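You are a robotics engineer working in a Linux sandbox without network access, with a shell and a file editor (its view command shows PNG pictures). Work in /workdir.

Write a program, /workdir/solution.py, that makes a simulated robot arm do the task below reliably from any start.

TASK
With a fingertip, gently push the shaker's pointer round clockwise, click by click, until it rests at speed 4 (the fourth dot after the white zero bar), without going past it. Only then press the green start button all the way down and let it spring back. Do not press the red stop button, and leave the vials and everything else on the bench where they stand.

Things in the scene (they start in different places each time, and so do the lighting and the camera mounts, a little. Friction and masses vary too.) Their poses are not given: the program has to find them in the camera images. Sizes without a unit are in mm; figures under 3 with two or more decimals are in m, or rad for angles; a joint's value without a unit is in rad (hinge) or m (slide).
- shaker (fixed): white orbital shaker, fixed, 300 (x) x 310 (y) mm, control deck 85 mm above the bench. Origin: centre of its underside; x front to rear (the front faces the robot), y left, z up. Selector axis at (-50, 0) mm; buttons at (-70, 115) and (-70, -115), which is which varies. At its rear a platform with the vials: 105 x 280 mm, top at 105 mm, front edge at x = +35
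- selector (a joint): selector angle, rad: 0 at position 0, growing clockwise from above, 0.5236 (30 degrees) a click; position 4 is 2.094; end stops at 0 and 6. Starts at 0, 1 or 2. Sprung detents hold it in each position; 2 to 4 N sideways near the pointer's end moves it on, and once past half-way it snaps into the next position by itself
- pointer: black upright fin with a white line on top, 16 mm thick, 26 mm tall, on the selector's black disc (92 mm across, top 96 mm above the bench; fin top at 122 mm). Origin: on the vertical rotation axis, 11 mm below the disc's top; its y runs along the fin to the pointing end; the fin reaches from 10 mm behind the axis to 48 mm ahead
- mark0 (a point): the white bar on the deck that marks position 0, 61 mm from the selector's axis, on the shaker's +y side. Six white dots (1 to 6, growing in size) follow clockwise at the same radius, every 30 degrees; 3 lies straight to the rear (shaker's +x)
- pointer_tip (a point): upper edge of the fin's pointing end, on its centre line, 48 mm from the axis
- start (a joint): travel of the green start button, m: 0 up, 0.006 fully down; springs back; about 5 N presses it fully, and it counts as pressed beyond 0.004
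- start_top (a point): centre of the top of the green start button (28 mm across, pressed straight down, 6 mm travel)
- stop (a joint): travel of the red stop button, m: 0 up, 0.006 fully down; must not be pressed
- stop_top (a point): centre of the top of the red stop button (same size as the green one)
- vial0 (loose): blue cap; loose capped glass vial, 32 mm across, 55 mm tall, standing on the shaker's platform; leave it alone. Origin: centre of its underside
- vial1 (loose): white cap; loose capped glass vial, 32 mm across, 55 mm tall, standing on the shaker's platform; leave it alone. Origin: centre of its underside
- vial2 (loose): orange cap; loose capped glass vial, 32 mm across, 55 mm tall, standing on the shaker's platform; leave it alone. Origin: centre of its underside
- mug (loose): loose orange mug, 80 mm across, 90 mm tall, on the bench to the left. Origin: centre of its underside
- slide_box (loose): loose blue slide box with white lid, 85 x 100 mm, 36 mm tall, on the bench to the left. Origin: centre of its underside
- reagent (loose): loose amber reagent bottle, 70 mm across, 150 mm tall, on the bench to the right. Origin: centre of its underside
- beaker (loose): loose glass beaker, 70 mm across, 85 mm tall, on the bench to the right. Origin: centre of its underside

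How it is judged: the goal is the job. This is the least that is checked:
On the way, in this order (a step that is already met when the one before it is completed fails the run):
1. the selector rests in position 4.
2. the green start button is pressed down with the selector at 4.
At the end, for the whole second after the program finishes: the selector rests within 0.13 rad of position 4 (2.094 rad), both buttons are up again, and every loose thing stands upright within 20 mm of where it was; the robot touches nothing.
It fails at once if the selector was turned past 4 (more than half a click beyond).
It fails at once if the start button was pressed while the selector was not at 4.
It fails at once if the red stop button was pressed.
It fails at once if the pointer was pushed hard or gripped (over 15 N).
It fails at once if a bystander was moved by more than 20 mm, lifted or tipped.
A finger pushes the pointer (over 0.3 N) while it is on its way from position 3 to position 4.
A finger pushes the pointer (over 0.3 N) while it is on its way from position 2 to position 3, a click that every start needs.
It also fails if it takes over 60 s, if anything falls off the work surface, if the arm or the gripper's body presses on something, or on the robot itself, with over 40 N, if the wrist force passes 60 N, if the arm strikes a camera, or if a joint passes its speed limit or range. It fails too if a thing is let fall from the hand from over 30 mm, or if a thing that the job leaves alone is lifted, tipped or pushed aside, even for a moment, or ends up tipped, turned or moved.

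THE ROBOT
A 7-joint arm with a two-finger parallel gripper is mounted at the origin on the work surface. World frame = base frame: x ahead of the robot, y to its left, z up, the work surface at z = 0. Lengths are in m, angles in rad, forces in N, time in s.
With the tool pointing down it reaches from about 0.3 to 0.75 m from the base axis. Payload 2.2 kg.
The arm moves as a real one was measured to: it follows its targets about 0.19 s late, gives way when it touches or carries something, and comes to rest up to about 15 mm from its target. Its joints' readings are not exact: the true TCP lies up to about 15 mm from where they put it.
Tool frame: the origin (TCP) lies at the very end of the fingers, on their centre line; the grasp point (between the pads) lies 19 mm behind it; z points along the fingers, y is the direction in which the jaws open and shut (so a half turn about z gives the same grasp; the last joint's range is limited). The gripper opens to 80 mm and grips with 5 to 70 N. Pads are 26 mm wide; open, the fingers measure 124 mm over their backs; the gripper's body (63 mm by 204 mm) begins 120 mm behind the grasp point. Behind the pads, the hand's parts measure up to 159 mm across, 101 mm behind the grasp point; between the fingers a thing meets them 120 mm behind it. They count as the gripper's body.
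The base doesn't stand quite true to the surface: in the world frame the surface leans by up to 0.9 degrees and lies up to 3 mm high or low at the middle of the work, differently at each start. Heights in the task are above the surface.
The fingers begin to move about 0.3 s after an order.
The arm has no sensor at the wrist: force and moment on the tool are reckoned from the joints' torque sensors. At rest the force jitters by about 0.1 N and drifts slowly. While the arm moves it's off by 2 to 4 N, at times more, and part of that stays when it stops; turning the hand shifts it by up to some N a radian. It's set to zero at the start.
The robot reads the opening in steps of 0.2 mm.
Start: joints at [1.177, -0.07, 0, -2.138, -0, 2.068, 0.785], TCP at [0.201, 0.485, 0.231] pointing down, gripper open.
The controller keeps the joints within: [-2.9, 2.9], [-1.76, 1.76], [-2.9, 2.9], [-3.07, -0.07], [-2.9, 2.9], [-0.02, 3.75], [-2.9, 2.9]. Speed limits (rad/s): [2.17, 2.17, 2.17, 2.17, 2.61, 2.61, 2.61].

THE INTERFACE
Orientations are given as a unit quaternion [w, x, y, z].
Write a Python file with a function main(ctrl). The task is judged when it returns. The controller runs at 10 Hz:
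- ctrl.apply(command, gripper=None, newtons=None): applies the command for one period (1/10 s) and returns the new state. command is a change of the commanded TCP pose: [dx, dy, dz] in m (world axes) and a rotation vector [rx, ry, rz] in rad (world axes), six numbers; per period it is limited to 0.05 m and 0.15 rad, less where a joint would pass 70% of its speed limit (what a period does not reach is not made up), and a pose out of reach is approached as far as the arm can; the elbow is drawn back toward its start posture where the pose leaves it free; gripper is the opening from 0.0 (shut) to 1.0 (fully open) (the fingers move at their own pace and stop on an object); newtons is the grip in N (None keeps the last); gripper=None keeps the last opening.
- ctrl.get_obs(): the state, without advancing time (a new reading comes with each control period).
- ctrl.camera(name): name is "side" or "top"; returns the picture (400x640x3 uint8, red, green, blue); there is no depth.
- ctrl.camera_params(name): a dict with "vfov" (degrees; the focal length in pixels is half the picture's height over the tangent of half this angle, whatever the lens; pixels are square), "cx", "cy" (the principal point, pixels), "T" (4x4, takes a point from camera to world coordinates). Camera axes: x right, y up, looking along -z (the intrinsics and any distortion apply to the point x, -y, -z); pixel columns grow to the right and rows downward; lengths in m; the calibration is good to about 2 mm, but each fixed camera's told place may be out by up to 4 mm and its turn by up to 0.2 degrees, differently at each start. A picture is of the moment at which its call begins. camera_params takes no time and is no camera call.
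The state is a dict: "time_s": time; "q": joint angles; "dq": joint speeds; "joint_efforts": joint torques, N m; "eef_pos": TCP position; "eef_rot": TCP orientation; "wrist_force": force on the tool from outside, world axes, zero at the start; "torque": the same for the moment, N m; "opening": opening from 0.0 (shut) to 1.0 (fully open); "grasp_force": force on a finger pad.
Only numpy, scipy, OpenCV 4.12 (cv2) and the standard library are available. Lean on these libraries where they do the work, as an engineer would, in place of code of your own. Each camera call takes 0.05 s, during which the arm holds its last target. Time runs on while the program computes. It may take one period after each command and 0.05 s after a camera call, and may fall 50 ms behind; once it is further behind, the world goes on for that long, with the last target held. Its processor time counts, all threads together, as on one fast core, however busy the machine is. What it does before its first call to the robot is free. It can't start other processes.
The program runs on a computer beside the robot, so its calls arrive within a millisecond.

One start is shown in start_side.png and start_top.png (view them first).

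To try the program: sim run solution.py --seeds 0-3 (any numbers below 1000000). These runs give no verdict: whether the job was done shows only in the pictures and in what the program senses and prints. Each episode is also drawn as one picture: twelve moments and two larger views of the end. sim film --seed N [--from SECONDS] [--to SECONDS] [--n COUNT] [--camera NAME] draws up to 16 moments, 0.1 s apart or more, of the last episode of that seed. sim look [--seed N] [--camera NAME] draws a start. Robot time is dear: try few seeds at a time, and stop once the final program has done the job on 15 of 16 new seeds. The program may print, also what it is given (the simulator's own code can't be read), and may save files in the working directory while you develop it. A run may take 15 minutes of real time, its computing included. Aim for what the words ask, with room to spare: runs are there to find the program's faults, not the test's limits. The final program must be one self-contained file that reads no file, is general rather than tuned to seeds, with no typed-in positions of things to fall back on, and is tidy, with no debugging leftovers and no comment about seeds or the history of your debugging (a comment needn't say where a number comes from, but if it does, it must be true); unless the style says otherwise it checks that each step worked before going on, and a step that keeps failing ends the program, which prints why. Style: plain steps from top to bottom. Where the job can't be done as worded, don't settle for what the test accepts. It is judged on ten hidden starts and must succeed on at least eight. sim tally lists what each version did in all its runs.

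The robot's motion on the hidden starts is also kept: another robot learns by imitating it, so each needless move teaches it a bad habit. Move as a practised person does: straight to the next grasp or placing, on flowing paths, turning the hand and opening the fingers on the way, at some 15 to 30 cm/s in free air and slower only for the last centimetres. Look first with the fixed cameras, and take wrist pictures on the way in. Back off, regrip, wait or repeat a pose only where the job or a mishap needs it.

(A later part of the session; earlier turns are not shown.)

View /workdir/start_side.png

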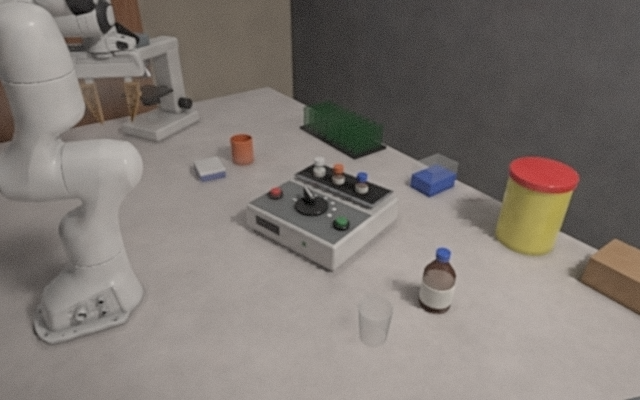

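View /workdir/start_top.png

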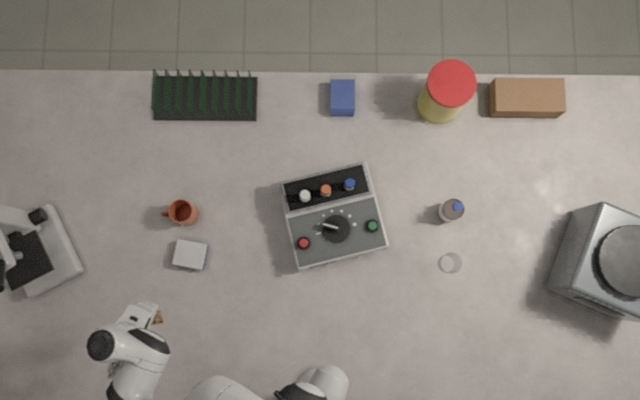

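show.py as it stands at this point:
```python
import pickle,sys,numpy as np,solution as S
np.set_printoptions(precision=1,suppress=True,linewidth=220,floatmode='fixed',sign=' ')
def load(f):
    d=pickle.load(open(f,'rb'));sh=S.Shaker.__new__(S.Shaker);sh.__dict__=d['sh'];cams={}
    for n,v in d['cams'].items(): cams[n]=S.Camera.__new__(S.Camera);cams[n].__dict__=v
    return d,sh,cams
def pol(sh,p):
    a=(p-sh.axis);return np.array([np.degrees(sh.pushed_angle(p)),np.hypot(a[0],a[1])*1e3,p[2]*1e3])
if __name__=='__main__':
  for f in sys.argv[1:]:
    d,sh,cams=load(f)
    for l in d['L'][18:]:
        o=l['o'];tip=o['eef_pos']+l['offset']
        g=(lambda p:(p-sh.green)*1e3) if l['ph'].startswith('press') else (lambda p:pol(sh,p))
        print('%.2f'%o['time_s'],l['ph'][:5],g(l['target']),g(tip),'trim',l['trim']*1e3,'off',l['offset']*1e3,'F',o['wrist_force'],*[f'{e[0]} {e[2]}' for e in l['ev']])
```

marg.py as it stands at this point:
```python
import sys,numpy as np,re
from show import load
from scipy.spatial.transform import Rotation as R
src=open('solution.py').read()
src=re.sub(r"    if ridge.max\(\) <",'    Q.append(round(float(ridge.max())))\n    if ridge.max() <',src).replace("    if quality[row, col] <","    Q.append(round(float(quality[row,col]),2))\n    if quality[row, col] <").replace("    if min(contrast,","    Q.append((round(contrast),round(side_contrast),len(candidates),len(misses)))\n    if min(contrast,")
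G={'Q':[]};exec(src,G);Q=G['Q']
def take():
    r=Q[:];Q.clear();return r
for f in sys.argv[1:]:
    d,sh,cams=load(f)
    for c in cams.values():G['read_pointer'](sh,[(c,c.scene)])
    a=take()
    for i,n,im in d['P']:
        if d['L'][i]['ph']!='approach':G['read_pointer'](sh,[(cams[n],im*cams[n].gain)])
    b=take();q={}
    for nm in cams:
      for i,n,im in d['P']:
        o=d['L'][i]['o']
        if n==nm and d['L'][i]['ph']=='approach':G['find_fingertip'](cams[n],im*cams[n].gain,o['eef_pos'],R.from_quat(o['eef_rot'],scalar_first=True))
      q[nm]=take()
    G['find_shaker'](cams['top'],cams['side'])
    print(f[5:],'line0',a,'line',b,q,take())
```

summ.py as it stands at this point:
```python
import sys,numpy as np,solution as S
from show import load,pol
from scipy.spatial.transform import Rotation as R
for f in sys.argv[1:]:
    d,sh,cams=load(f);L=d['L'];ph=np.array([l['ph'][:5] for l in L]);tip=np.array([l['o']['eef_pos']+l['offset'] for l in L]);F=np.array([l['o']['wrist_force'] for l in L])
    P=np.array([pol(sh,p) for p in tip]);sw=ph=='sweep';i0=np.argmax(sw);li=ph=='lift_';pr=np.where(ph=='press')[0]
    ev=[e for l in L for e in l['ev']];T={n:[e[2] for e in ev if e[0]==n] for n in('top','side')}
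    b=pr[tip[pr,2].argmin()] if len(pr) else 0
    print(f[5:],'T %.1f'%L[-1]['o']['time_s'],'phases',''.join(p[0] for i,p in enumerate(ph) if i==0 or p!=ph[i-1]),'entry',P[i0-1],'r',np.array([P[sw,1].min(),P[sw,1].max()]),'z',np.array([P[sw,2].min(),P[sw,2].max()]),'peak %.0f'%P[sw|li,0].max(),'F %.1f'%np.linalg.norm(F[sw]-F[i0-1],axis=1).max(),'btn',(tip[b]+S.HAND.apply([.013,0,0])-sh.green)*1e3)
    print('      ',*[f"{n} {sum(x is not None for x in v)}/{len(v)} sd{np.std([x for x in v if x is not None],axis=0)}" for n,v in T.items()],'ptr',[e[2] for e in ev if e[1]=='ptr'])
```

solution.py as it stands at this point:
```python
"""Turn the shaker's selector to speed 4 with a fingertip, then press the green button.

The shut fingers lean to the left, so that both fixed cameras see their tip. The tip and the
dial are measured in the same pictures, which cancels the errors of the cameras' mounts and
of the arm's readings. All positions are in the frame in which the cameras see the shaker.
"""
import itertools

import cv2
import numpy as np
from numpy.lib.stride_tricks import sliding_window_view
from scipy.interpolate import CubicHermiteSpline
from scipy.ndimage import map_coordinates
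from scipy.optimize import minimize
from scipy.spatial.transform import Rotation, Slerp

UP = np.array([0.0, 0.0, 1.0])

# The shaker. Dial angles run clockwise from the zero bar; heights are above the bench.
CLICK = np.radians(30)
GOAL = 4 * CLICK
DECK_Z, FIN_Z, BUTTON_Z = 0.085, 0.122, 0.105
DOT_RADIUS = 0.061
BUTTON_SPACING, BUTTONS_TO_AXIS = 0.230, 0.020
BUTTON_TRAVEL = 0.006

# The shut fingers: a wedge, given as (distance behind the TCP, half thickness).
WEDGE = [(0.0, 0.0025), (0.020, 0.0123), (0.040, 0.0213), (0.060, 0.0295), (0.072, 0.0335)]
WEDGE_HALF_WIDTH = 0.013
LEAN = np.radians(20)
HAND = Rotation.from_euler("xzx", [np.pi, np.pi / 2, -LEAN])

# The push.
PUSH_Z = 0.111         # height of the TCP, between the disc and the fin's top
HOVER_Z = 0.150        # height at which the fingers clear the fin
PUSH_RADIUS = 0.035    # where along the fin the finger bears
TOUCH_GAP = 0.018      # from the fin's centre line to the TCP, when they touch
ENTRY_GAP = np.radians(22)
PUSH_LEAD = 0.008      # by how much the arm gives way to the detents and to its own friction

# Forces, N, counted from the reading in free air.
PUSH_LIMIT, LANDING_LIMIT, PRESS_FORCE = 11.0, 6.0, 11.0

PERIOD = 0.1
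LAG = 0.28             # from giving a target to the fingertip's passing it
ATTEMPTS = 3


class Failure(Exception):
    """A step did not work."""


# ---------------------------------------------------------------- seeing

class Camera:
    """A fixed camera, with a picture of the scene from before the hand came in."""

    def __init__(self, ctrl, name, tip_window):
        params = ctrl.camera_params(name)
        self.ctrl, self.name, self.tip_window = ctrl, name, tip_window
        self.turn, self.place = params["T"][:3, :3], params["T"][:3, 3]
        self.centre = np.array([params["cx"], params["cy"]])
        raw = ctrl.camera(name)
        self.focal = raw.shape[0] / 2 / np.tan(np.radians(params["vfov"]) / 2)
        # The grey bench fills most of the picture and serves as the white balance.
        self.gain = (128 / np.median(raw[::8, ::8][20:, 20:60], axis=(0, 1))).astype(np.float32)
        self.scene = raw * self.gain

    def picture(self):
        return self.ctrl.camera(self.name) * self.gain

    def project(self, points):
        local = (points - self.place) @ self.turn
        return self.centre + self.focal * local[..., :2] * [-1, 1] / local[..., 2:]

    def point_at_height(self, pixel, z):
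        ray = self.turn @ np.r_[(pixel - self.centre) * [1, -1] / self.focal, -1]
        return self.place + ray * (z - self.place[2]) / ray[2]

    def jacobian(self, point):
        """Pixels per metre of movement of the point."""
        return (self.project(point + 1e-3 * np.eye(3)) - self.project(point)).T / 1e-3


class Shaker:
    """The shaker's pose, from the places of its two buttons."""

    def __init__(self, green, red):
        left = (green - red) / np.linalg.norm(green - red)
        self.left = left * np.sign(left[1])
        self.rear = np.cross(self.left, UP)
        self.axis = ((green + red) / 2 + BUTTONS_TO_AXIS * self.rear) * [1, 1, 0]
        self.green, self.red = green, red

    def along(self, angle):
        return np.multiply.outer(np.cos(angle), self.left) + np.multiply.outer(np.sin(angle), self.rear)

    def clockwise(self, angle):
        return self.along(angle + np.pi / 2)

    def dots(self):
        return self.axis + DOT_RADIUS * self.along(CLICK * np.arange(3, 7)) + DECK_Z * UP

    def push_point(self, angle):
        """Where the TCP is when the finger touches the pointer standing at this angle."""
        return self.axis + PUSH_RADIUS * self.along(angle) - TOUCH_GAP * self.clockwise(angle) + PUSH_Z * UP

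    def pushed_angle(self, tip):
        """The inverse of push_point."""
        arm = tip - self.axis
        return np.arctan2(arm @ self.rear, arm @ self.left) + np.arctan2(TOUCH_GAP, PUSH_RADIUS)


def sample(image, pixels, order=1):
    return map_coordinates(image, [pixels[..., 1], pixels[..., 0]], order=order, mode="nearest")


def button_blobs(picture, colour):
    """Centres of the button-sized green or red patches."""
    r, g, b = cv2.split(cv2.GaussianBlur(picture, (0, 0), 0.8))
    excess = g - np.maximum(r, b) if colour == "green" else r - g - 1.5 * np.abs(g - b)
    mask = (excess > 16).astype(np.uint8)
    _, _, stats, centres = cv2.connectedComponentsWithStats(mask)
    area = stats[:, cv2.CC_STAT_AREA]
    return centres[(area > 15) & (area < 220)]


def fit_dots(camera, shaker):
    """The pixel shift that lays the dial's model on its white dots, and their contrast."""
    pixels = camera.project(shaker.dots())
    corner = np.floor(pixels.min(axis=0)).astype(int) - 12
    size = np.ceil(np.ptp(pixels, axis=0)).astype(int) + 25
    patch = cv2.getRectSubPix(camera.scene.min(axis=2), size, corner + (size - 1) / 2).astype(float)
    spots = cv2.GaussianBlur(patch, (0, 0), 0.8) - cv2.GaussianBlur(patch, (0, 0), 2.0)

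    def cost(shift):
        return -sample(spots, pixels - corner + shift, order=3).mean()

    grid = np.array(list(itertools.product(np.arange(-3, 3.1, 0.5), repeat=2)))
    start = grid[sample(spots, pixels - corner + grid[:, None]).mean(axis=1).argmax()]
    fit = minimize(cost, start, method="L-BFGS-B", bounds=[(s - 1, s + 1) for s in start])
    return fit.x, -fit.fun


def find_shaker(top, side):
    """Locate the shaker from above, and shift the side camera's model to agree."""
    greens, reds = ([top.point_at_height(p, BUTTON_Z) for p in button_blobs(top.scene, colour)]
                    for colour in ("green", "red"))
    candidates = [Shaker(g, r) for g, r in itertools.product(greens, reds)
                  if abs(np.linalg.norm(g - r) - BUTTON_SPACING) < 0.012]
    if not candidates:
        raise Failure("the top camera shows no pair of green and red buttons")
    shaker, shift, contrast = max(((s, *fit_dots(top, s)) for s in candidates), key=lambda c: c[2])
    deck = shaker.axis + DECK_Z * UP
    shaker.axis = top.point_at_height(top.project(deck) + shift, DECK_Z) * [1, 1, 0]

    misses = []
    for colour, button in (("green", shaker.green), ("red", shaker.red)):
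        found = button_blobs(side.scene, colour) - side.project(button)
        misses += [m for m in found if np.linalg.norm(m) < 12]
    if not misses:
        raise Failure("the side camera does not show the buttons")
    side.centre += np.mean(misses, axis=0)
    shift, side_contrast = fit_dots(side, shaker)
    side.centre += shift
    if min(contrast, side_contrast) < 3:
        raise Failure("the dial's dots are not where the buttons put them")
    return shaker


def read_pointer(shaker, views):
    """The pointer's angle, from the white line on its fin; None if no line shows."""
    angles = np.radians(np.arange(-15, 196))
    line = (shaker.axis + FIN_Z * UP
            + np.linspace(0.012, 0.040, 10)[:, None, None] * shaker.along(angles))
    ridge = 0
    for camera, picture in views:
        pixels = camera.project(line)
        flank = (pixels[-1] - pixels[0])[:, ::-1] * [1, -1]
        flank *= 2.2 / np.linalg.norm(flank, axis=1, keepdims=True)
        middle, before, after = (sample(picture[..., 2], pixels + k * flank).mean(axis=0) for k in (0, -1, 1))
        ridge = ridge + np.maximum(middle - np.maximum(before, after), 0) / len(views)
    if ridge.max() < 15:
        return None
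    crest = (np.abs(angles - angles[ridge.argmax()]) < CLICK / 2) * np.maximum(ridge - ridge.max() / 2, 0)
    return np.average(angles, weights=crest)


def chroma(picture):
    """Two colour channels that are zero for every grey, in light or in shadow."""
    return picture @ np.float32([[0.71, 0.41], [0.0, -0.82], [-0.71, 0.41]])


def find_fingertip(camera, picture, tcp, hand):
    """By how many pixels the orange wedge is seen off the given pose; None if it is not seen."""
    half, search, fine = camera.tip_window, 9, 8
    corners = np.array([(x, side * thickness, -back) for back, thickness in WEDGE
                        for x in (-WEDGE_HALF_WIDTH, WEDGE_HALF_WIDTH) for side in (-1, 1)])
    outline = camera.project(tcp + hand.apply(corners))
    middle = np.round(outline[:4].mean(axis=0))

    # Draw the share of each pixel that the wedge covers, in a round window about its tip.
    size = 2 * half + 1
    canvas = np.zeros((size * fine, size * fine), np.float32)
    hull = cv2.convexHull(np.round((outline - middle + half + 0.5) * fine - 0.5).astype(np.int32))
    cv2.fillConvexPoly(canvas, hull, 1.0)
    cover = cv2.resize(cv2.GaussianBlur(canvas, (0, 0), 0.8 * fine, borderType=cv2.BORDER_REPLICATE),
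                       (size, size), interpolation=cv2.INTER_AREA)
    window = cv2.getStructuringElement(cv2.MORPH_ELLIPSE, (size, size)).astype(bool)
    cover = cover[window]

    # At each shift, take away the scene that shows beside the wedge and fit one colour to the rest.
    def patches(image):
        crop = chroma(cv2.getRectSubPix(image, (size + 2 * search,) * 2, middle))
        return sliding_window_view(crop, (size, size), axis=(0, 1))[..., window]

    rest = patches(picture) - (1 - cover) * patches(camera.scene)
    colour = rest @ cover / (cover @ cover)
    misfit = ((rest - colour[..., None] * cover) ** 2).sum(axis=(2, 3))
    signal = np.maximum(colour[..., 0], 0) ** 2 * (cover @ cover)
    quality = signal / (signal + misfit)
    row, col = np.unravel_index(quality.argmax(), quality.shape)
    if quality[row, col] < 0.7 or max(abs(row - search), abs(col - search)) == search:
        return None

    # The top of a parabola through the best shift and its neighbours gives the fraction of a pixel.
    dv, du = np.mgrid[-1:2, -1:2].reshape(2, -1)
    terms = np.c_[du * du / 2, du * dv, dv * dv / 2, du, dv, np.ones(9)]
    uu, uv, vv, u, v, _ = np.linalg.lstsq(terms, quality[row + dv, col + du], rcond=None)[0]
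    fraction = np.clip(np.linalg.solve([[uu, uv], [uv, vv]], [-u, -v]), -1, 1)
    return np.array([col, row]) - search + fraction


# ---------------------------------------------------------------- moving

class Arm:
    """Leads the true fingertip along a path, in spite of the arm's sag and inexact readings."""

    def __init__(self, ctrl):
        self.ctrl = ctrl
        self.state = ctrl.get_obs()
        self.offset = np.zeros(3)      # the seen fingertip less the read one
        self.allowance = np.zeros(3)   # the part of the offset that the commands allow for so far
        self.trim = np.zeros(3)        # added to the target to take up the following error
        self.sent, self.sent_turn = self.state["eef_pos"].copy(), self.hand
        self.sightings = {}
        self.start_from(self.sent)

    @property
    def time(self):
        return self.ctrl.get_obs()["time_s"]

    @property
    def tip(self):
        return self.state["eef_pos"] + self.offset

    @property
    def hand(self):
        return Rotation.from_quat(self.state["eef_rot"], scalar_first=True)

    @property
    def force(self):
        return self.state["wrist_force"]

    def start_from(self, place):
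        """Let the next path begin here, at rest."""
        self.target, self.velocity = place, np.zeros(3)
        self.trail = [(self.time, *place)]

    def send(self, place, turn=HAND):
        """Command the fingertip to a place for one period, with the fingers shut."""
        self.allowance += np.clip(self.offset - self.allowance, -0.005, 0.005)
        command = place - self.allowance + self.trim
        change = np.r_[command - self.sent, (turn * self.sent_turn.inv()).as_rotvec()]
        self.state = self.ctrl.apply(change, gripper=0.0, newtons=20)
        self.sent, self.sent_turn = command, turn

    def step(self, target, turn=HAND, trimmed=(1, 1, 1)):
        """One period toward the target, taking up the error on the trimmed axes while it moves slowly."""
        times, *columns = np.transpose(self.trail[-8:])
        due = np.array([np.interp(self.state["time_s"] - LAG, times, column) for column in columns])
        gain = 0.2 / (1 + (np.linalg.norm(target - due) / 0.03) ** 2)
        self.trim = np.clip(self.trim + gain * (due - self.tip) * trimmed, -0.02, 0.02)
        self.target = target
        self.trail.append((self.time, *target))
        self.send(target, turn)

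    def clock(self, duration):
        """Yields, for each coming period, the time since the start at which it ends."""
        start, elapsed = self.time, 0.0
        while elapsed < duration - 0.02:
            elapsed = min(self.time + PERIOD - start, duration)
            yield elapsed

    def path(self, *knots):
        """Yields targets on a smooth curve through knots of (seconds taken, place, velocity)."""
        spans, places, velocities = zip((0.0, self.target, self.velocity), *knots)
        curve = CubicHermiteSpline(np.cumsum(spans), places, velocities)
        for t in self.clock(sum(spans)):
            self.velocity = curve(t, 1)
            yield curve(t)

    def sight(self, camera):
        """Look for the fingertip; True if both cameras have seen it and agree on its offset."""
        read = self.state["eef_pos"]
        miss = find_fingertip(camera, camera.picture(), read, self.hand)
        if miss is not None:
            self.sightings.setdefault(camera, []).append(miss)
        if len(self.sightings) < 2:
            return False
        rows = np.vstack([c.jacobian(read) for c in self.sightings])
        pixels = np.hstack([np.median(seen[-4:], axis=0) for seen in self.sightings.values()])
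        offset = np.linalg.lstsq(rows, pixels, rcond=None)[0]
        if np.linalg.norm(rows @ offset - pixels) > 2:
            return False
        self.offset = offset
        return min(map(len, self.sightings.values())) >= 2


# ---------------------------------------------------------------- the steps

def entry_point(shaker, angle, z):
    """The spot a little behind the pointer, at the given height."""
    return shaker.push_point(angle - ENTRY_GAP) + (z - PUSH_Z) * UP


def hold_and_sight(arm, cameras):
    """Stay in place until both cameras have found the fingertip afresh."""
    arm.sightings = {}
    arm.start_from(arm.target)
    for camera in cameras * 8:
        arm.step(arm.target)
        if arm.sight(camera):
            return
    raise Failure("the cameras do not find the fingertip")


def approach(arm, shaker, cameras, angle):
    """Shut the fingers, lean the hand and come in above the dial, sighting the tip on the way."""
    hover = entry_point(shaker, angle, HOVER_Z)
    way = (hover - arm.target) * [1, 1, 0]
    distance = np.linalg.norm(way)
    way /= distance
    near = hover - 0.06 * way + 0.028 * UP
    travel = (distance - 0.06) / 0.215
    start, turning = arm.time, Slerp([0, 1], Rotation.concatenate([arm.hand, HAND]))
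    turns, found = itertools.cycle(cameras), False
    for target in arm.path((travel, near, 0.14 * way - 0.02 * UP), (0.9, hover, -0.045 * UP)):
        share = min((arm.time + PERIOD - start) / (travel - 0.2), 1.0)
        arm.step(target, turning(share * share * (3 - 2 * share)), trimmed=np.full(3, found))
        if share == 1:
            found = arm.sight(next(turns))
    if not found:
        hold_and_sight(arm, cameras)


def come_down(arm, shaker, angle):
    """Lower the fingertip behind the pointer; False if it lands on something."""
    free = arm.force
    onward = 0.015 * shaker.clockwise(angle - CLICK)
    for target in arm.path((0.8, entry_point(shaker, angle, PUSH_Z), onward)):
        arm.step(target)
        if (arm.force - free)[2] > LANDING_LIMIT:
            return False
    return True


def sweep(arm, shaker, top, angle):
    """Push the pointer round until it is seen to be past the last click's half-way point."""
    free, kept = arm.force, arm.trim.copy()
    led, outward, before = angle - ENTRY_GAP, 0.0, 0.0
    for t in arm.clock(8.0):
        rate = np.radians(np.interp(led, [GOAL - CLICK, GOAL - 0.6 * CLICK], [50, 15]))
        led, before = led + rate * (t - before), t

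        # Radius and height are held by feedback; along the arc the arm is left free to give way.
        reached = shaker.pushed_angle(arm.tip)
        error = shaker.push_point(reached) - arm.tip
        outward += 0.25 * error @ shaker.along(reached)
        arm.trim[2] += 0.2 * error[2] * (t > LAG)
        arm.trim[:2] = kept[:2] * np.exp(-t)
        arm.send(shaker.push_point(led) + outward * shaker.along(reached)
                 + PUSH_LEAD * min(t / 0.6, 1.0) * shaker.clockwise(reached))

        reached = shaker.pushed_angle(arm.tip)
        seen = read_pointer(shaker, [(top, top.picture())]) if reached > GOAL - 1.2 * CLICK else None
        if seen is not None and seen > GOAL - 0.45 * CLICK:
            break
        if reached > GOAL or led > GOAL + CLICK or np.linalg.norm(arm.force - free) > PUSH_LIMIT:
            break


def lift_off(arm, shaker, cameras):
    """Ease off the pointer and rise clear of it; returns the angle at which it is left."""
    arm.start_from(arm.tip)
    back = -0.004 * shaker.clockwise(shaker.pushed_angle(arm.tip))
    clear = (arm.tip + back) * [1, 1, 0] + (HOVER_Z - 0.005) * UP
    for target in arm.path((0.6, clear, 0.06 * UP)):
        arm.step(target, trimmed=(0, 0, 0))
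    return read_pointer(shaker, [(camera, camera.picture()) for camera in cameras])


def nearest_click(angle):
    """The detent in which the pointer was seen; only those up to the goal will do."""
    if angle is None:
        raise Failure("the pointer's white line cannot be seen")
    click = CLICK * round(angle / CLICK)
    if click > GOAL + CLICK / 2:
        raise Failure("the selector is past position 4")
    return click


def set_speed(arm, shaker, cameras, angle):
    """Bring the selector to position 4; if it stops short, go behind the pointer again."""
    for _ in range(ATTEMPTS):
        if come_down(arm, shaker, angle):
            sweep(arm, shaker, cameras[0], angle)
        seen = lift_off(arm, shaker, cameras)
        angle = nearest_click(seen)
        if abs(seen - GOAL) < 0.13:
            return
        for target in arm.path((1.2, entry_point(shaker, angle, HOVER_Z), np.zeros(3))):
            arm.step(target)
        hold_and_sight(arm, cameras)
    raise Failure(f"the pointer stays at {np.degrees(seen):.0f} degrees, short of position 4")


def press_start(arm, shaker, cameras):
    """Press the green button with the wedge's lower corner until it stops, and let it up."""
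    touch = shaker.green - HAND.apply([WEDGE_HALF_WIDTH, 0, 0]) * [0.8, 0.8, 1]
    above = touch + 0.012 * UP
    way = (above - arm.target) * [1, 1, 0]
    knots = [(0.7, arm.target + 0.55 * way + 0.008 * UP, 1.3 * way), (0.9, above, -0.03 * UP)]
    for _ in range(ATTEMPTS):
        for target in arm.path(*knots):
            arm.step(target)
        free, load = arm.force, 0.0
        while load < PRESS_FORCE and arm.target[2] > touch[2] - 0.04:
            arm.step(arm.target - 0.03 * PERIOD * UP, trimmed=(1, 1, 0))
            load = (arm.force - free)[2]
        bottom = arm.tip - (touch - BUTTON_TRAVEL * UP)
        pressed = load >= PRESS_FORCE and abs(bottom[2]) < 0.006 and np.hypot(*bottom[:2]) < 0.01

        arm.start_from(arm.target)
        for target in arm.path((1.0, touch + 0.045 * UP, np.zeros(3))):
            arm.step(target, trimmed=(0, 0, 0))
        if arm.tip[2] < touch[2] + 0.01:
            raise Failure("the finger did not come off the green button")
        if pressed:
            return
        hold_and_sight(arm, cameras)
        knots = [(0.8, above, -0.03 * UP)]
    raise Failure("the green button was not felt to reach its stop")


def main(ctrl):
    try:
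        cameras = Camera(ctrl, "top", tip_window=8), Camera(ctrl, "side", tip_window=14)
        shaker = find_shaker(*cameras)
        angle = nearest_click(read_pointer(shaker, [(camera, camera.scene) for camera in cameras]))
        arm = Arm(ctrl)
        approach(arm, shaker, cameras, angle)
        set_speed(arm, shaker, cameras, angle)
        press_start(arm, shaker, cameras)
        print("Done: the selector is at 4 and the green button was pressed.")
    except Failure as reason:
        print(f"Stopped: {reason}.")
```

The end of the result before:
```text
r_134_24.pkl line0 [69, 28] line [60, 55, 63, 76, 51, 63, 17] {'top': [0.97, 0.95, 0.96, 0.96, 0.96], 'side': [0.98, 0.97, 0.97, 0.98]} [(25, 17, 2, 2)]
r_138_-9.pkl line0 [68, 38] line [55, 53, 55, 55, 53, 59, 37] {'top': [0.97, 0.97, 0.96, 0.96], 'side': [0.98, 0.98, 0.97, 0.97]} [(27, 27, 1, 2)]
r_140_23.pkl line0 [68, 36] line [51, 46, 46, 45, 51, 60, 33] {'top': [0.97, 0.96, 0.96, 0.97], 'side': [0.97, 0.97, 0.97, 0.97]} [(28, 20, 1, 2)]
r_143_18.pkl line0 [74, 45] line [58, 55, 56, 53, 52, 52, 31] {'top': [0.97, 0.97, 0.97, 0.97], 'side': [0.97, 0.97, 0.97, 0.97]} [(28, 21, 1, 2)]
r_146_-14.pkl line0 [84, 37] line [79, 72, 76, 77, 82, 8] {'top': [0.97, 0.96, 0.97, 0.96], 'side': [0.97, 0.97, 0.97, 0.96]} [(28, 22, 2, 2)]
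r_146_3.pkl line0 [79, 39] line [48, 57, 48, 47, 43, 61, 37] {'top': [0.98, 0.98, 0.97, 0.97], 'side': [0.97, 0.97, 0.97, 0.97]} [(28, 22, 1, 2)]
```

```bash
cd /workdir; cp solution.py old.py; python3 - <<'E'
s=open('solution.py').read()
def r(a,b):
    global s
    assert s.count(a)==1,a
    s=s.replace(a,b)
r("""    rest = patches(picture) - (1 - cover) * patches(camera.scene)
""","""    now, before = patches(picture), patches(camera.scene)
    rest = now - (1 - cover) * before
""")
r("""    signal = np.maximum(colour[..., 0], 0) ** 2 * (cover @ cover)
    quality = signal / (signal + misfit)
""","""    change = ((now - before) ** 2).sum(axis=(2, 3))
    quality = np.where(colour[..., 0] > 0, 1 - misfit / (change + 1), 0)
""")
r("""fit one colour to the rest.
""","""fit one colour to the rest.
    # The quality is the share of the picture's change that a warm-coloured wedge explains.
""")
r("0) / len(views)\n    if ridge.max() < 15","0)\n    if ridge.max() < 20")
r("gain = 0.2 / (1 + (np.linalg.norm(target - due) / 0.03) ** 2)","gain = 0.22 / (1 + ((target - due) / 0.012) ** 2)")
r("taking up the error on the trimmed axes while it moves slowly","taking up the error on those trimmed axes that move slowly")
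r("""            arm.step(arm.target - 0.03 * PERIOD * UP, trimmed=(1, 1, 0))""","""            in_air = arm.tip[2] > touch[2] + 0.002
            arm.step(arm.target - 0.03 * PERIOD * UP, trimmed=(in_air, in_air, 0))""")
open('solution.py','w').write(s)
E
cat > t3.py <<'E'
import sys,numpy as np,solution as S,old
from show import load
from scipy.spatial.transform import Rotation as R
for f in sys.argv[1:]:
  d,sh,cams=load(f)
  for nm in cams:
    for M in(old,S):
      print(f[5:],nm,*[M.find_fingertip(cams[n],im*cams[n].gain,d['L'][i]['o']['eef_pos'],R.from_quat(d['L'][i]['o']['eef_rot'],scalar_first=True)) for i,n,im in d['P'] if n==nm and d['L'][i]['ph']=='approach'])
E
python3 t3.py data/r_*.pkl; python3 marg.py data/r_*.pkl
```

```text
r_134_24.pkl top [ 0.2  2.6] [ 0.4  2.5] [ 0.3  2.6] [ 0.8  2.7] [ 0.8  3.1]
r_134_24.pkl top [ 0.2  2.6] [ 0.4  2.4] [ 0.3  2.6] [ 0.8  2.8] [ 0.8  3.1]
r_134_24.pkl side None [-2.8  2.4] [-2.2  1.4] [-2.0  1.2]
r_134_24.pkl side [-2.4  1.7] [-2.6  1.9] [-2.2  1.4] [-2.0  1.2]
r_138_-9.pkl top [ 1.0  2.9] [ 0.7  2.7] [ 0.6  2.2] [ 0.7  2.3]
r_138_-9.pkl top [ 1.0  2.9] [ 0.7  2.7] [ 0.6  2.3] [ 0.7  2.3]
r_138_-9.pkl side [-2.1  2.0] [-2.1  2.2] [-2.0  2.1] [-2.3  2.0]
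r_138_-9.pkl side [-2.1  2.0] [-2.1  2.2] [-2.0  2.1] [-2.3  2.0]
r_140_23.pkl top [ 0.8  3.1] [ 0.3  3.4] [ 0.3  3.2] [ 0.8  3.2]
r_140_23.pkl top [ 0.7  3.1] [ 0.3  3.4] [ 0.3  3.2] [ 0.8  3.2]
r_140_23.pkl side [-3.0  3.4] [-2.1  1.9] [-2.0  1.8] [-2.0  2.0]
r_140_23.pkl side [-3.0  3.0] [-2.1  1.9] [-2.0  1.8] [-2.0  2.0]
r_143_18.pkl top [-0.6  3.2] [-0.7  3.2] [-0.5  3.2] [-0.3  3.3]
r_143_18.pkl top [-0.6  3.2] [-0.7  3.2] [-0.5  3.2] [-0.3  3.3]
r_143_18.pkl side [-2.9  1.5] [-2.8  1.2] [-2.8  1.1] [-2.9  1.6]
r_143_18.pkl side [-2.8  1.5] [-2.8  1.2] [-2.8  1.1] [-2.9  1.6]
r_146_-14.pkl top [-1.0  1.0] [-1.1  0.8] [-1.2  1.0] [-0.7  1.1]
r_146_-14.pkl top [-1.0  1.0] [-1.0  0.8] [-1.2  1.0] [-0.7  1.1]
r_146_-14.pkl side [-1.6 -0.2] [-1.7 -0.2] [-1.6 -0.1] [-1.2  0.3]
r_146_-14.pkl side [-1.6 -0.2] [-1.7 -0.2] [-1.6 -0.1] [-1.2  0.4]
r_146_3.pkl top [-0.1  3.6] [-0.1  4.1] [-0.2  4.0] [ 0.1  3.8]
r_146_3.pkl top [-0.1  3.6] [-0.1  4.0] [-0.2  4.0] [ 0.1  3.8]
r_146_3.pkl side [-3.1  2.6] [-3.2  2.3] [-3.1  2.6] [-3.1  2.8]
r_146_3.pkl side [-3.1  2.6] [-3.2  2.3] [-3.1  2.5] [-3.1  2.7]
r_134_24.pkl line0 [69, 28] line [60, 55, 63, 76, 51, 63, 17] {'top': [0.97, 0.97, 0.97, 0.97, 0.97], 'side': [0.9, 0.93, 0.97, 0.97]} [(25, 17, 2, 2)]
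r_138_-9.pkl line0 [68, 38] line [55, 53, 55, 55, 53, 59, 37] {'top': [0.97, 0.97, 0.97, 0.96], 'side': [0.97, 0.97, 0.97, 0.97]} [(27, 27, 1, 2)]
r_140_23.pkl line0 [68, 36] line [51, 46, 46, 45, 51, 60, 33] {'top': [0.97, 0.97, 0.97, 0.97], 'side': [0.94, 0.97, 0.97, 0.97]} [(28, 20, 1, 2)]
r_143_18.pkl line0 [74, 45] line [58, 55, 56, 53, 52, 52, 31] {'top': [0.97, 0.97, 0.97, 0.97], 'side': [0.96, 0.97, 0.97, 0.97]} [(28, 21, 1, 2)]
r_146_-14.pkl line0 [84, 37] line [79, 72, 76, 77, 82, 8] {'top': [0.97, 0.98, 0.98, 0.97], 'side': [0.97, 0.97, 0.97, 0.96]} [(28, 22, 2, 2)]
r_146_3.pkl line0 [79, 39] line [48, 57, 48, 47, 43, 61, 37] {'top': [0.98, 0.98, 0.98, 0.98], 'side': [0.97, 0.97, 0.97, 0.97]} [(28, 22, 1, 2)]
```

```bash
cd /workdir; sed -i 's/camera.tip_window, 9, 8/camera.tip_window, 10, 8/' solution.py
cat > fault.py <<'E'
_sw=sweep;_n=[0]
def sweep(arm,sh,top,a):
    global GOAL
    _n[0]+=1
    if _n[0]==1: GOAL=3*CLICK
    _sw(arm,sh,top,a);GOAL=4*CLICK
_ps=press_start
def press_start(arm,sh,cams):
    arm.offset=arm.offset+np.array([.026,0,0]);_ps(arm,sh,cams)
E
rm data/r_*; cat solution.py devtail.py > dev.py; sim run dev.py --seeds 10-11 | grep -v drawn; cat solution.py devtail.py fault.py > devf.py;  sim run devf.py --seeds 12; python3 summ.py data/r_*.pkl; python3 show.py $(ls -tr data/r_*.pkl | head -1) | cut -c1-130 | grep -v sweep
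```

```text
seed 10: ran (12.95 s)
  peaks (forces smoothed over 0.04 s; joint_speed as a share of its limit): {'wrist_N': 15.29, 'joint_speed': 0.23}
  printed:
    Done: the selector is at 4 and the green button was pressed.
    data/r_147_-14.pkl (['top', 'side'], 'ptr', 31) yaw -12 green [ 0.544 -0.162  0.105] offset [-7.8  1.6 -2.3]
seed 11: ran (12.25 s)
  peaks (forces smoothed over 0.04 s; joint_speed as a share of its limit): {'wrist_N': 8.79, 'joint_speed': 0.24}
  printed:
    Done: the selector is at 4 and the green button was pressed.
    data/r_128_3.pkl (['top', 'side'], 'ptr', 29) yaw -16 green [0.529 0.129 0.105] offset [-15.6  -0.1   1.9]
2 run
seed 12: ran (20.3 s)
  peaks (forces smoothed over 0.04 s; joint_speed as a share of its limit): {'wrist_N': 16.7, 'joint_speed': 0.27}
  printed:
    Done: the selector is at 4 and the green button was pressed.
    data/r_132_27.pkl (['top', 'side'], 'ptr', 60) yaw -11 green [0.49  0.003 0.105] offset [-5.5  3.5 -6.1]
seed 12 drawn, picture: /workdir/pics/film_20_12.png
1 run
r_128_3.pkl T 10.8 phases acslp entry [  12.6   40.7  115.6] r [ 36.0  40.5] z [ 109.6  112.0] peak 116 F 4.3 btn [-2.8  2.4 -5.5]
       top 4/4 sd[ 0.3  0.1] side 4/4 sd[ 0.3  0.3] ptr [87, 93, 96, 102, 108, 120]
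r_132_27.pkl T 18.9 phases acslshcslphp entry [  39.4   42.0  114.7] r [ 34.0  41.9] z [ 108.3  112.2] peak 115 F 5.6 btn [ -4.2   2.3 -19.2]
       top 8/8 sd[ 0.2  0.4] side 8/8 sd[ 0.4  0.7] ptr [60, 62, 64, 71, 79, 90, 90, 92, 93, 95, 98, 102, 107, 121]
r_147_-14.pkl T 11.6 phases acslp entry [  12.0   40.2  115.8] r [ 36.9  40.1] z [ 109.3  112.4] peak 118 F 6.9 btn [-2.5  3.4 -5.2]
       top 4/4 sd[ 0.1  0.2] side 4/4 sd[ 0.1  0.0] ptr [88, 94, 96, 102, 111, 120]
2.00 appro [-18.1 259.8 196.0] [-19.0 312.8 201.0] trim [ 0.0  0.0  0.0] off [ 0.0  0.0  0.0] F [-2.2  0.9  0.1]
2.10 appro [-17.6 232.7 193.3] [-19.5 284.8 198.0] trim [ 0.0  0.0  0.0] off [ 0.0  0.0  0.0] F [-1.6  1.3 -0.2]
2.20 appro [-17.0 206.7 190.8] [-19.6 257.9 195.0] trim [ 0.0  0.0  0.0] off [ 0.0  0.0  0.0] F [-1.9 -1.4  0.5]
2.30 appro [-16.2 182.2 188.2] [-19.5 231.9 192.3] trim [ 0.0  0.0  0.0] off [ 0.0  0.0  0.0] F [-1.9 -0.6  0.5]
2.40 appro [-15.3 159.3 185.8] [-19.2 207.0 189.7] trim [ 0.0  0.0  0.0] off [ 0.0  0.0  0.0] F [-0.9 -0.6  0.2]
2.50 appro [-14.2 138.4 183.4] [-18.8 183.4 187.1] trim [ 0.0  0.0  0.0] off [ 0.0  0.0  0.0] F [-0.6  0.5  0.2]
2.60 appro [-12.9 119.6 181.2] [-18.3 161.4 184.6] trim [ 0.0  0.0  0.0] off [ 0.0  0.0  0.0] F [-1.2  0.0  0.0] top [-0.6  2.5]
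2.75 appro [-10.5  96.0 178.0] [-17.4 132.8 180.9] trim [ 0.0  0.0  0.0] off [ 0.0  0.0  0.0] F [-1.4 -0.9 -0.1] side [-2.5  1.2]
2.90 appro [ -7.6  77.5 174.8] [-18.8 115.3 175.9] trim [ 0.0  0.0  0.0] off [-7.5  1.7 -2.3] F [-1.1 -0.6  0.1] top [-0.5  2.6]
3.05 appro [ -4.0  63.0 171.1] [-17.2  92.2 175.0] trim [ 0.0  0.0  0.0] off [-7.6  1.5 -2.1] F [-2.2  0.2  0.8] side [-2.6  1.3]
3.20 appro [   0.0   52.2  166.8] [-14.2  71.6 173.2] trim [ 1.1 -0.2  0.1] off [-7.7  1.6 -2.3] F [-1.1 -0.6  1.2] top [-0.8  2.2
3.35 appro [   4.0   44.8  161.9] [-10.6  56.4 169.3] trim [ 2.3 -0.2 -0.1] off [-7.6  1.7 -2.4] F [-1.5  0.5  1.5] side [-2.7  1.
3.50 appro [   6.9   40.7  156.4] [ -6.7  45.6 164.5] trim [ 3.6 -0.1 -0.3] off [-7.7  1.7 -2.5] F [-0.5  0.7  1.0] top [-0.4  2.7
3.65 appro [   8.0   39.4  150.0] [ -2.5  38.8 159.2] trim [ 5.1  0.5 -0.4] off [-7.8  1.6 -2.3] F [-0.1 -0.1  1.1] side [-2.5  1.
3.80 come_ [   7.8   39.4  144.9] [   2.0   36.2  153.0] trim [ 6.2  1.3 -0.6] off [-7.8  1.6 -2.3] F [ 0.1 -0.7  2.6]
3.90 come_ [   7.2   39.5  138.9] [   4.4   36.3  148.8] trim [ 6.9  2.2 -0.8] off [-7.8  1.6 -2.3] F [-0.1 -0.8  1.7]
4.00 come_ [   6.6   39.7  132.4] [   6.2   37.4  143.9] trim [ 7.3  3.0 -0.9] off [-7.8  1.6 -2.3] F [ 0.5 -1.1  1.8]
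4.10 come_ [   6.0   39.9  126.0] [   7.8   38.5  138.4] trim [ 7.5  3.4 -0.9] off [-7.8  1.6 -2.3] F [ 0.1 -0.8  0.8]
4.20 come_ [   5.6   40.0  120.2] [   9.2   39.4  132.4] trim [ 7.3  3.7 -1.0] off [-7.8  1.6 -2.3] F [-0.2 -1.3  1.4]
4.30 come_ [   5.7   39.9  115.4] [  10.4   39.9  126.3] trim [ 6.9  3.7 -1.1] off [-7.8  1.6 -2.3] F [-0.1  0.0  1.2]
4.40 come_ [   6.4   39.7  112.2] [  11.4   40.2  120.6] trim [ 6.2  3.6 -1.2] off [-7.8  1.6 -2.3] F [-0.0 -0.8  1.2]
4.50 come_ [   8.0   39.4  111.0] [  12.0   40.2  115.8] trim [ 5.4  3.5 -1.4] off [-7.8  1.6 -2.3] F [-0.3 -1.5  1.1]
6.85 lift_ [ 110.0   38.0  112.4] [ 117.9   38.2  110.7] trim [ 0.6  0.4  1.5] off [-7.8  1.6 -2.3] F [-1.0  0.1  0.3]
6.95 lift_ [ 109.0   38.4  117.0] [ 117.9   38.2  110.7] trim [ 0.6  0.4  1.5] off [-7.8  1.6 -2.3] F [-1.1 -0.2  0.3]
7.05 lift_ [ 107.8   38.8  123.4] [ 113.1   38.3  110.8] trim [ 0.6  0.4  1.5] off [-7.8  1.6 -2.3] F [-1.5 -1.1 -0.6]
7.15 lift_ [ 106.5   39.3  130.8] [ 108.8   40.1  112.7] trim [ 0.6  0.4  1.5] off [-7.8  1.6 -2.3] F [-0.9 -1.7 -1.3]
7.25 lift_ [ 105.6   39.7  138.3] [ 106.8   41.9  117.1] trim [ 0.6  0.4  1.5] off [-7.8  1.6 -2.3] F [-0.8 -1.1 -1.4]
7.35 lift_ [ 105.3   39.9  145.0] [ 105.8   43.2  123.9] trim [ 0.6  0.4  1.5] off [-7.8  1.6 -2.3] F [-1.2 -0.9  0.2] ['top', 'si
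7.55 press [  83.0  105.3   44.9] [  88.9  107.4   33.1] trim [-0.2  0.3  2.1] off [-7.8  1.6 -2.3] F [-2.1 -1.1  0.3]
7.65 press [  79.5  100.4   47.7] [  88.2  107.1   37.0] trim [-1.2  0.2  3.3] off [-7.8  1.6 -2.3] F [-2.3 -0.6 -0.8]
7.75 press [ 74.0  92.8  49.0] [  87.2  105.2   40.5] trim [-1.8  0.1  4.3] off [-7.8  1.6 -2.3] F [-0.8 -0.5 -0.8]
7.85 press [ 66.8  82.9  49.3] [  85.9  100.9   44.2] trim [-2.2  0.0  5.3] off [-7.8  1.6 -2.3] F [-0.3  0.5 -1.3]
7.95 press [ 58.2  71.0  48.9] [ 81.5  93.6  46.6] trim [-2.6 -0.0  6.1] off [-7.8  1.6 -2.3] F [-0.5  1.0  0.3]
8.05 press [ 48.5  57.5  48.3] [ 73.3  83.0  48.0] trim [-3.0 -0.1  6.7] off [-7.8  1.6 -2.3] F [-0.1  0.2  0.8]
8.15 press [ 37.9  42.8  48.0] [ 63.1  69.7  49.1] trim [-3.3 -0.1  6.9] off [-7.8  1.6 -2.3] F [ 0.4  2.0  0.6]
8.25 press [ 27.9  29.0  47.2] [ 52.8  54.8  49.7] trim [-3.6 -0.2  6.9] off [-7.8  1.6 -2.3] F [-0.6  1.1  0.7]
8.35 press [ 19.9  17.8  45.1] [ 42.2  39.4  49.6] trim [-3.8 -0.2  6.6] off [-7.8  1.6 -2.3] F [ 0.5 -0.1  1.3]
8.45 press [ 13.5   8.9  41.8] [ 31.7  25.3  48.8] trim [-4.1 -0.2  6.2] off [-7.8  1.6 -2.3] F [ 0.1  0.6  0.6]
8.55 press [  8.6   2.1  37.8] [ 22.4  14.0  46.6] trim [-4.5 -0.1  6.0] off [-7.8  1.6 -2.3] F [-1.0 -0.3  1.0]
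8.65 press [ 5.0 -2.9 33.3] [ 14.6   5.9  43.2] trim [-4.8  0.0  5.7] off [-7.8  1.6 -2.3] F [-0.9 -0.7  2.7]
8.75 press [ 2.5 -6.3 28.6] [  8.5   0.4  38.8] trim [-5.1  0.2  5.5] off [-7.8  1.6 -2.3] F [-1.1  0.1  1.9]
8.85 press [ 1.0 -8.4 24.1] [ 3.9 -3.4 33.8] trim [-5.2  0.3  5.3] off [-7.8  1.6 -2.3] F [-2.2 -0.6  1.1]
8.95 press [ 0.2 -9.5 19.9] [ 0.6 -6.0 28.8] trim [-5.1  0.3  5.1] off [-7.8  1.6 -2.3] F [-1.2 -1.2  1.5]
9.05 press [ 0.0 -9.8 16.4] [-2.0 -7.7 24.6] trim [-4.7  0.1  5.0] off [-7.8  1.6 -2.3] F [-0.2 -1.7  1.7]
9.15 press [ 0.0 -9.8 13.4] [-3.7 -8.6 21.5] trim [-4.1 -0.1  5.0] off [-7.8  1.6 -2.3] F [-0.5 -2.4  1.4]
9.25 press [ 0.0 -9.8 10.4] [-4.6 -8.8 19.3] trim [-3.3 -0.3  5.0] off [-7.8  1.6 -2.3] F [-0.6 -2.6  0.9]
9.35 press [ 0.0 -9.8  7.4] [-4.9 -8.5 17.7] trim [-2.3 -0.5  5.0] off [-7.8  1.6 -2.3] F [-0.4 -2.5 -0.0]
9.45 press [ 0.0 -9.8  4.4] [-4.7 -8.3 15.9] trim [-1.2 -0.8  5.0] off [-7.8  1.6 -2.3] F [-0.6 -2.1  0.4]
9.55 press [ 0.0 -9.8  1.4] [-4.1 -8.2 13.4] trim [-0.1 -1.1  5.0] off [-7.8  1.6 -2.3] F [-1.0 -1.9 -0.4]
9.65 press [ 0.0 -9.8 -1.6] [-3.6 -8.3 10.3] trim [ 0.8 -1.5  5.0] off [-7.8  1.6 -2.3] F [-1.5 -1.1 -0.6]
9.75 press [ 0.0 -9.8 -4.6] [-3.2 -8.6  6.9] trim [ 1.5 -1.8  5.0] off [-7.8  1.6 -2.3] F [-1.7 -0.8  2.0]
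9.85 press [ 0.0 -9.8 -7.6] [-3.0 -8.6  4.7] trim [ 2.2 -2.0  5.0] off [-7.8  1.6 -2.3] F [-2.9 -0.2  3.5]
9.95 press [  0.0  -9.8 -10.6] [-2.9 -8.6  3.3] trim [ 2.2 -2.0  5.0] off [-7.8  1.6 -2.3] F [-3.3 -0.1  4.6]
10.05 press [  0.0  -9.8 -13.6] [-2.8 -8.7  2.2] trim [ 2.2 -2.0  5.0] off [-7.8  1.6 -2.3] F [-4.0  0.3  5.3]
10.15 press [  0.0  -9.8 -16.6] [-2.6 -8.8  0.7] trim [ 2.2 -2.0  5.0] off [-7.8  1.6 -2.3] F [-4.2  0.3  5.8]
10.25 press [  0.0  -9.8 -19.6] [-2.6 -8.8 -0.1] trim [ 2.2 -2.0  5.0] off [-7.8  1.6 -2.3] F [-5.4  1.1  9.8]
10.35 press [  0.0  -9.8 -22.6] [-2.5 -8.8 -0.1] trim [ 2.2 -2.0  5.0] off [-7.8  1.6 -2.3] F [-5.9  1.6  9.8]
10.45 press [  0.0  -9.8 -25.6] [-2.5 -8.8 -0.3] trim [ 2.2 -2.0  5.0] off [-7.8  1.6 -2.3] F [-6.3  2.0 11.4]
10.55 press [  0.0  -9.8 -28.6] [-2.5 -8.8 -0.5] trim [ 2.2 -2.0  5.0] off [-7.8  1.6 -2.3] F [-6.9  2.4 12.8]
10.65 press [  0.0  -9.8 -26.4] [-2.5 -8.8 -0.7] trim [ 2.2 -2.0  5.0] off [-7.8  1.6 -2.3] F [-7.4  2.6 14.4]
10.75 press [  0.0  -9.8 -20.4] [-2.4 -8.7 -0.7] trim [ 2.2 -2.0  5.0] off [-7.8  1.6 -2.3] F [-7.7  2.5 14.7]
10.85 press [  0.0  -9.8 -11.7] [-2.3 -8.7 -0.6] trim [ 2.2 -2.0  5.0] off [-7.8  1.6 -2.3] F [-7.7  2.3 13.7]
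10.95 press [ 0.0 -9.8 -1.1] [-2.1 -8.9  0.2] trim [ 2.2 -2.0  5.0] off [-7.8  1.6 -2.3] F [-5.7  1.3  8.1]
11.05 press [ 0.0 -9.8 10.4] [-1.5 -9.1  1.3] trim [ 2.2 -2.0  5.0] off [-7.8  1.6 -2.3] F [-5.4  0.4  3.9]
11.15 press [ 0.0 -9.8 22.0] [ 0.6 -9.8  4.9] trim [ 2.2 -2.0  5.0] off [-7.8  1.6 -2.3] F [-3.4  0.5  1.3]
11.25 press [ 0.0 -9.8 32.6] [  3.2 -10.8  11.6] trim [ 2.2 -2.0  5.0] off [-7.8  1.6 -2.3] F [-2.6 -0.3 -2.5]
11.35 press [ 0.0 -9.8 41.3] [  5.0 -11.7  20.0] trim [ 2.2 -2.0  5.0] off [-7.8  1.6 -2.3] F [-1.4 -0.7 -2.1]
11.45 press [ 0.0 -9.8 47.3] [  6.1 -12.3  29.8] trim [ 2.2 -2.0  5.0] off [-7.8  1.6 -2.3] F [-0.9 -1.0 -1.4]
11.55 press [ 0.0 -9.8 49.4] [  6.6 -12.7  39.1] trim [ 2.2 -2.0  5.0] off [-7.8  1.6 -2.3] F [-0.4 -1.0 -0.8]
```

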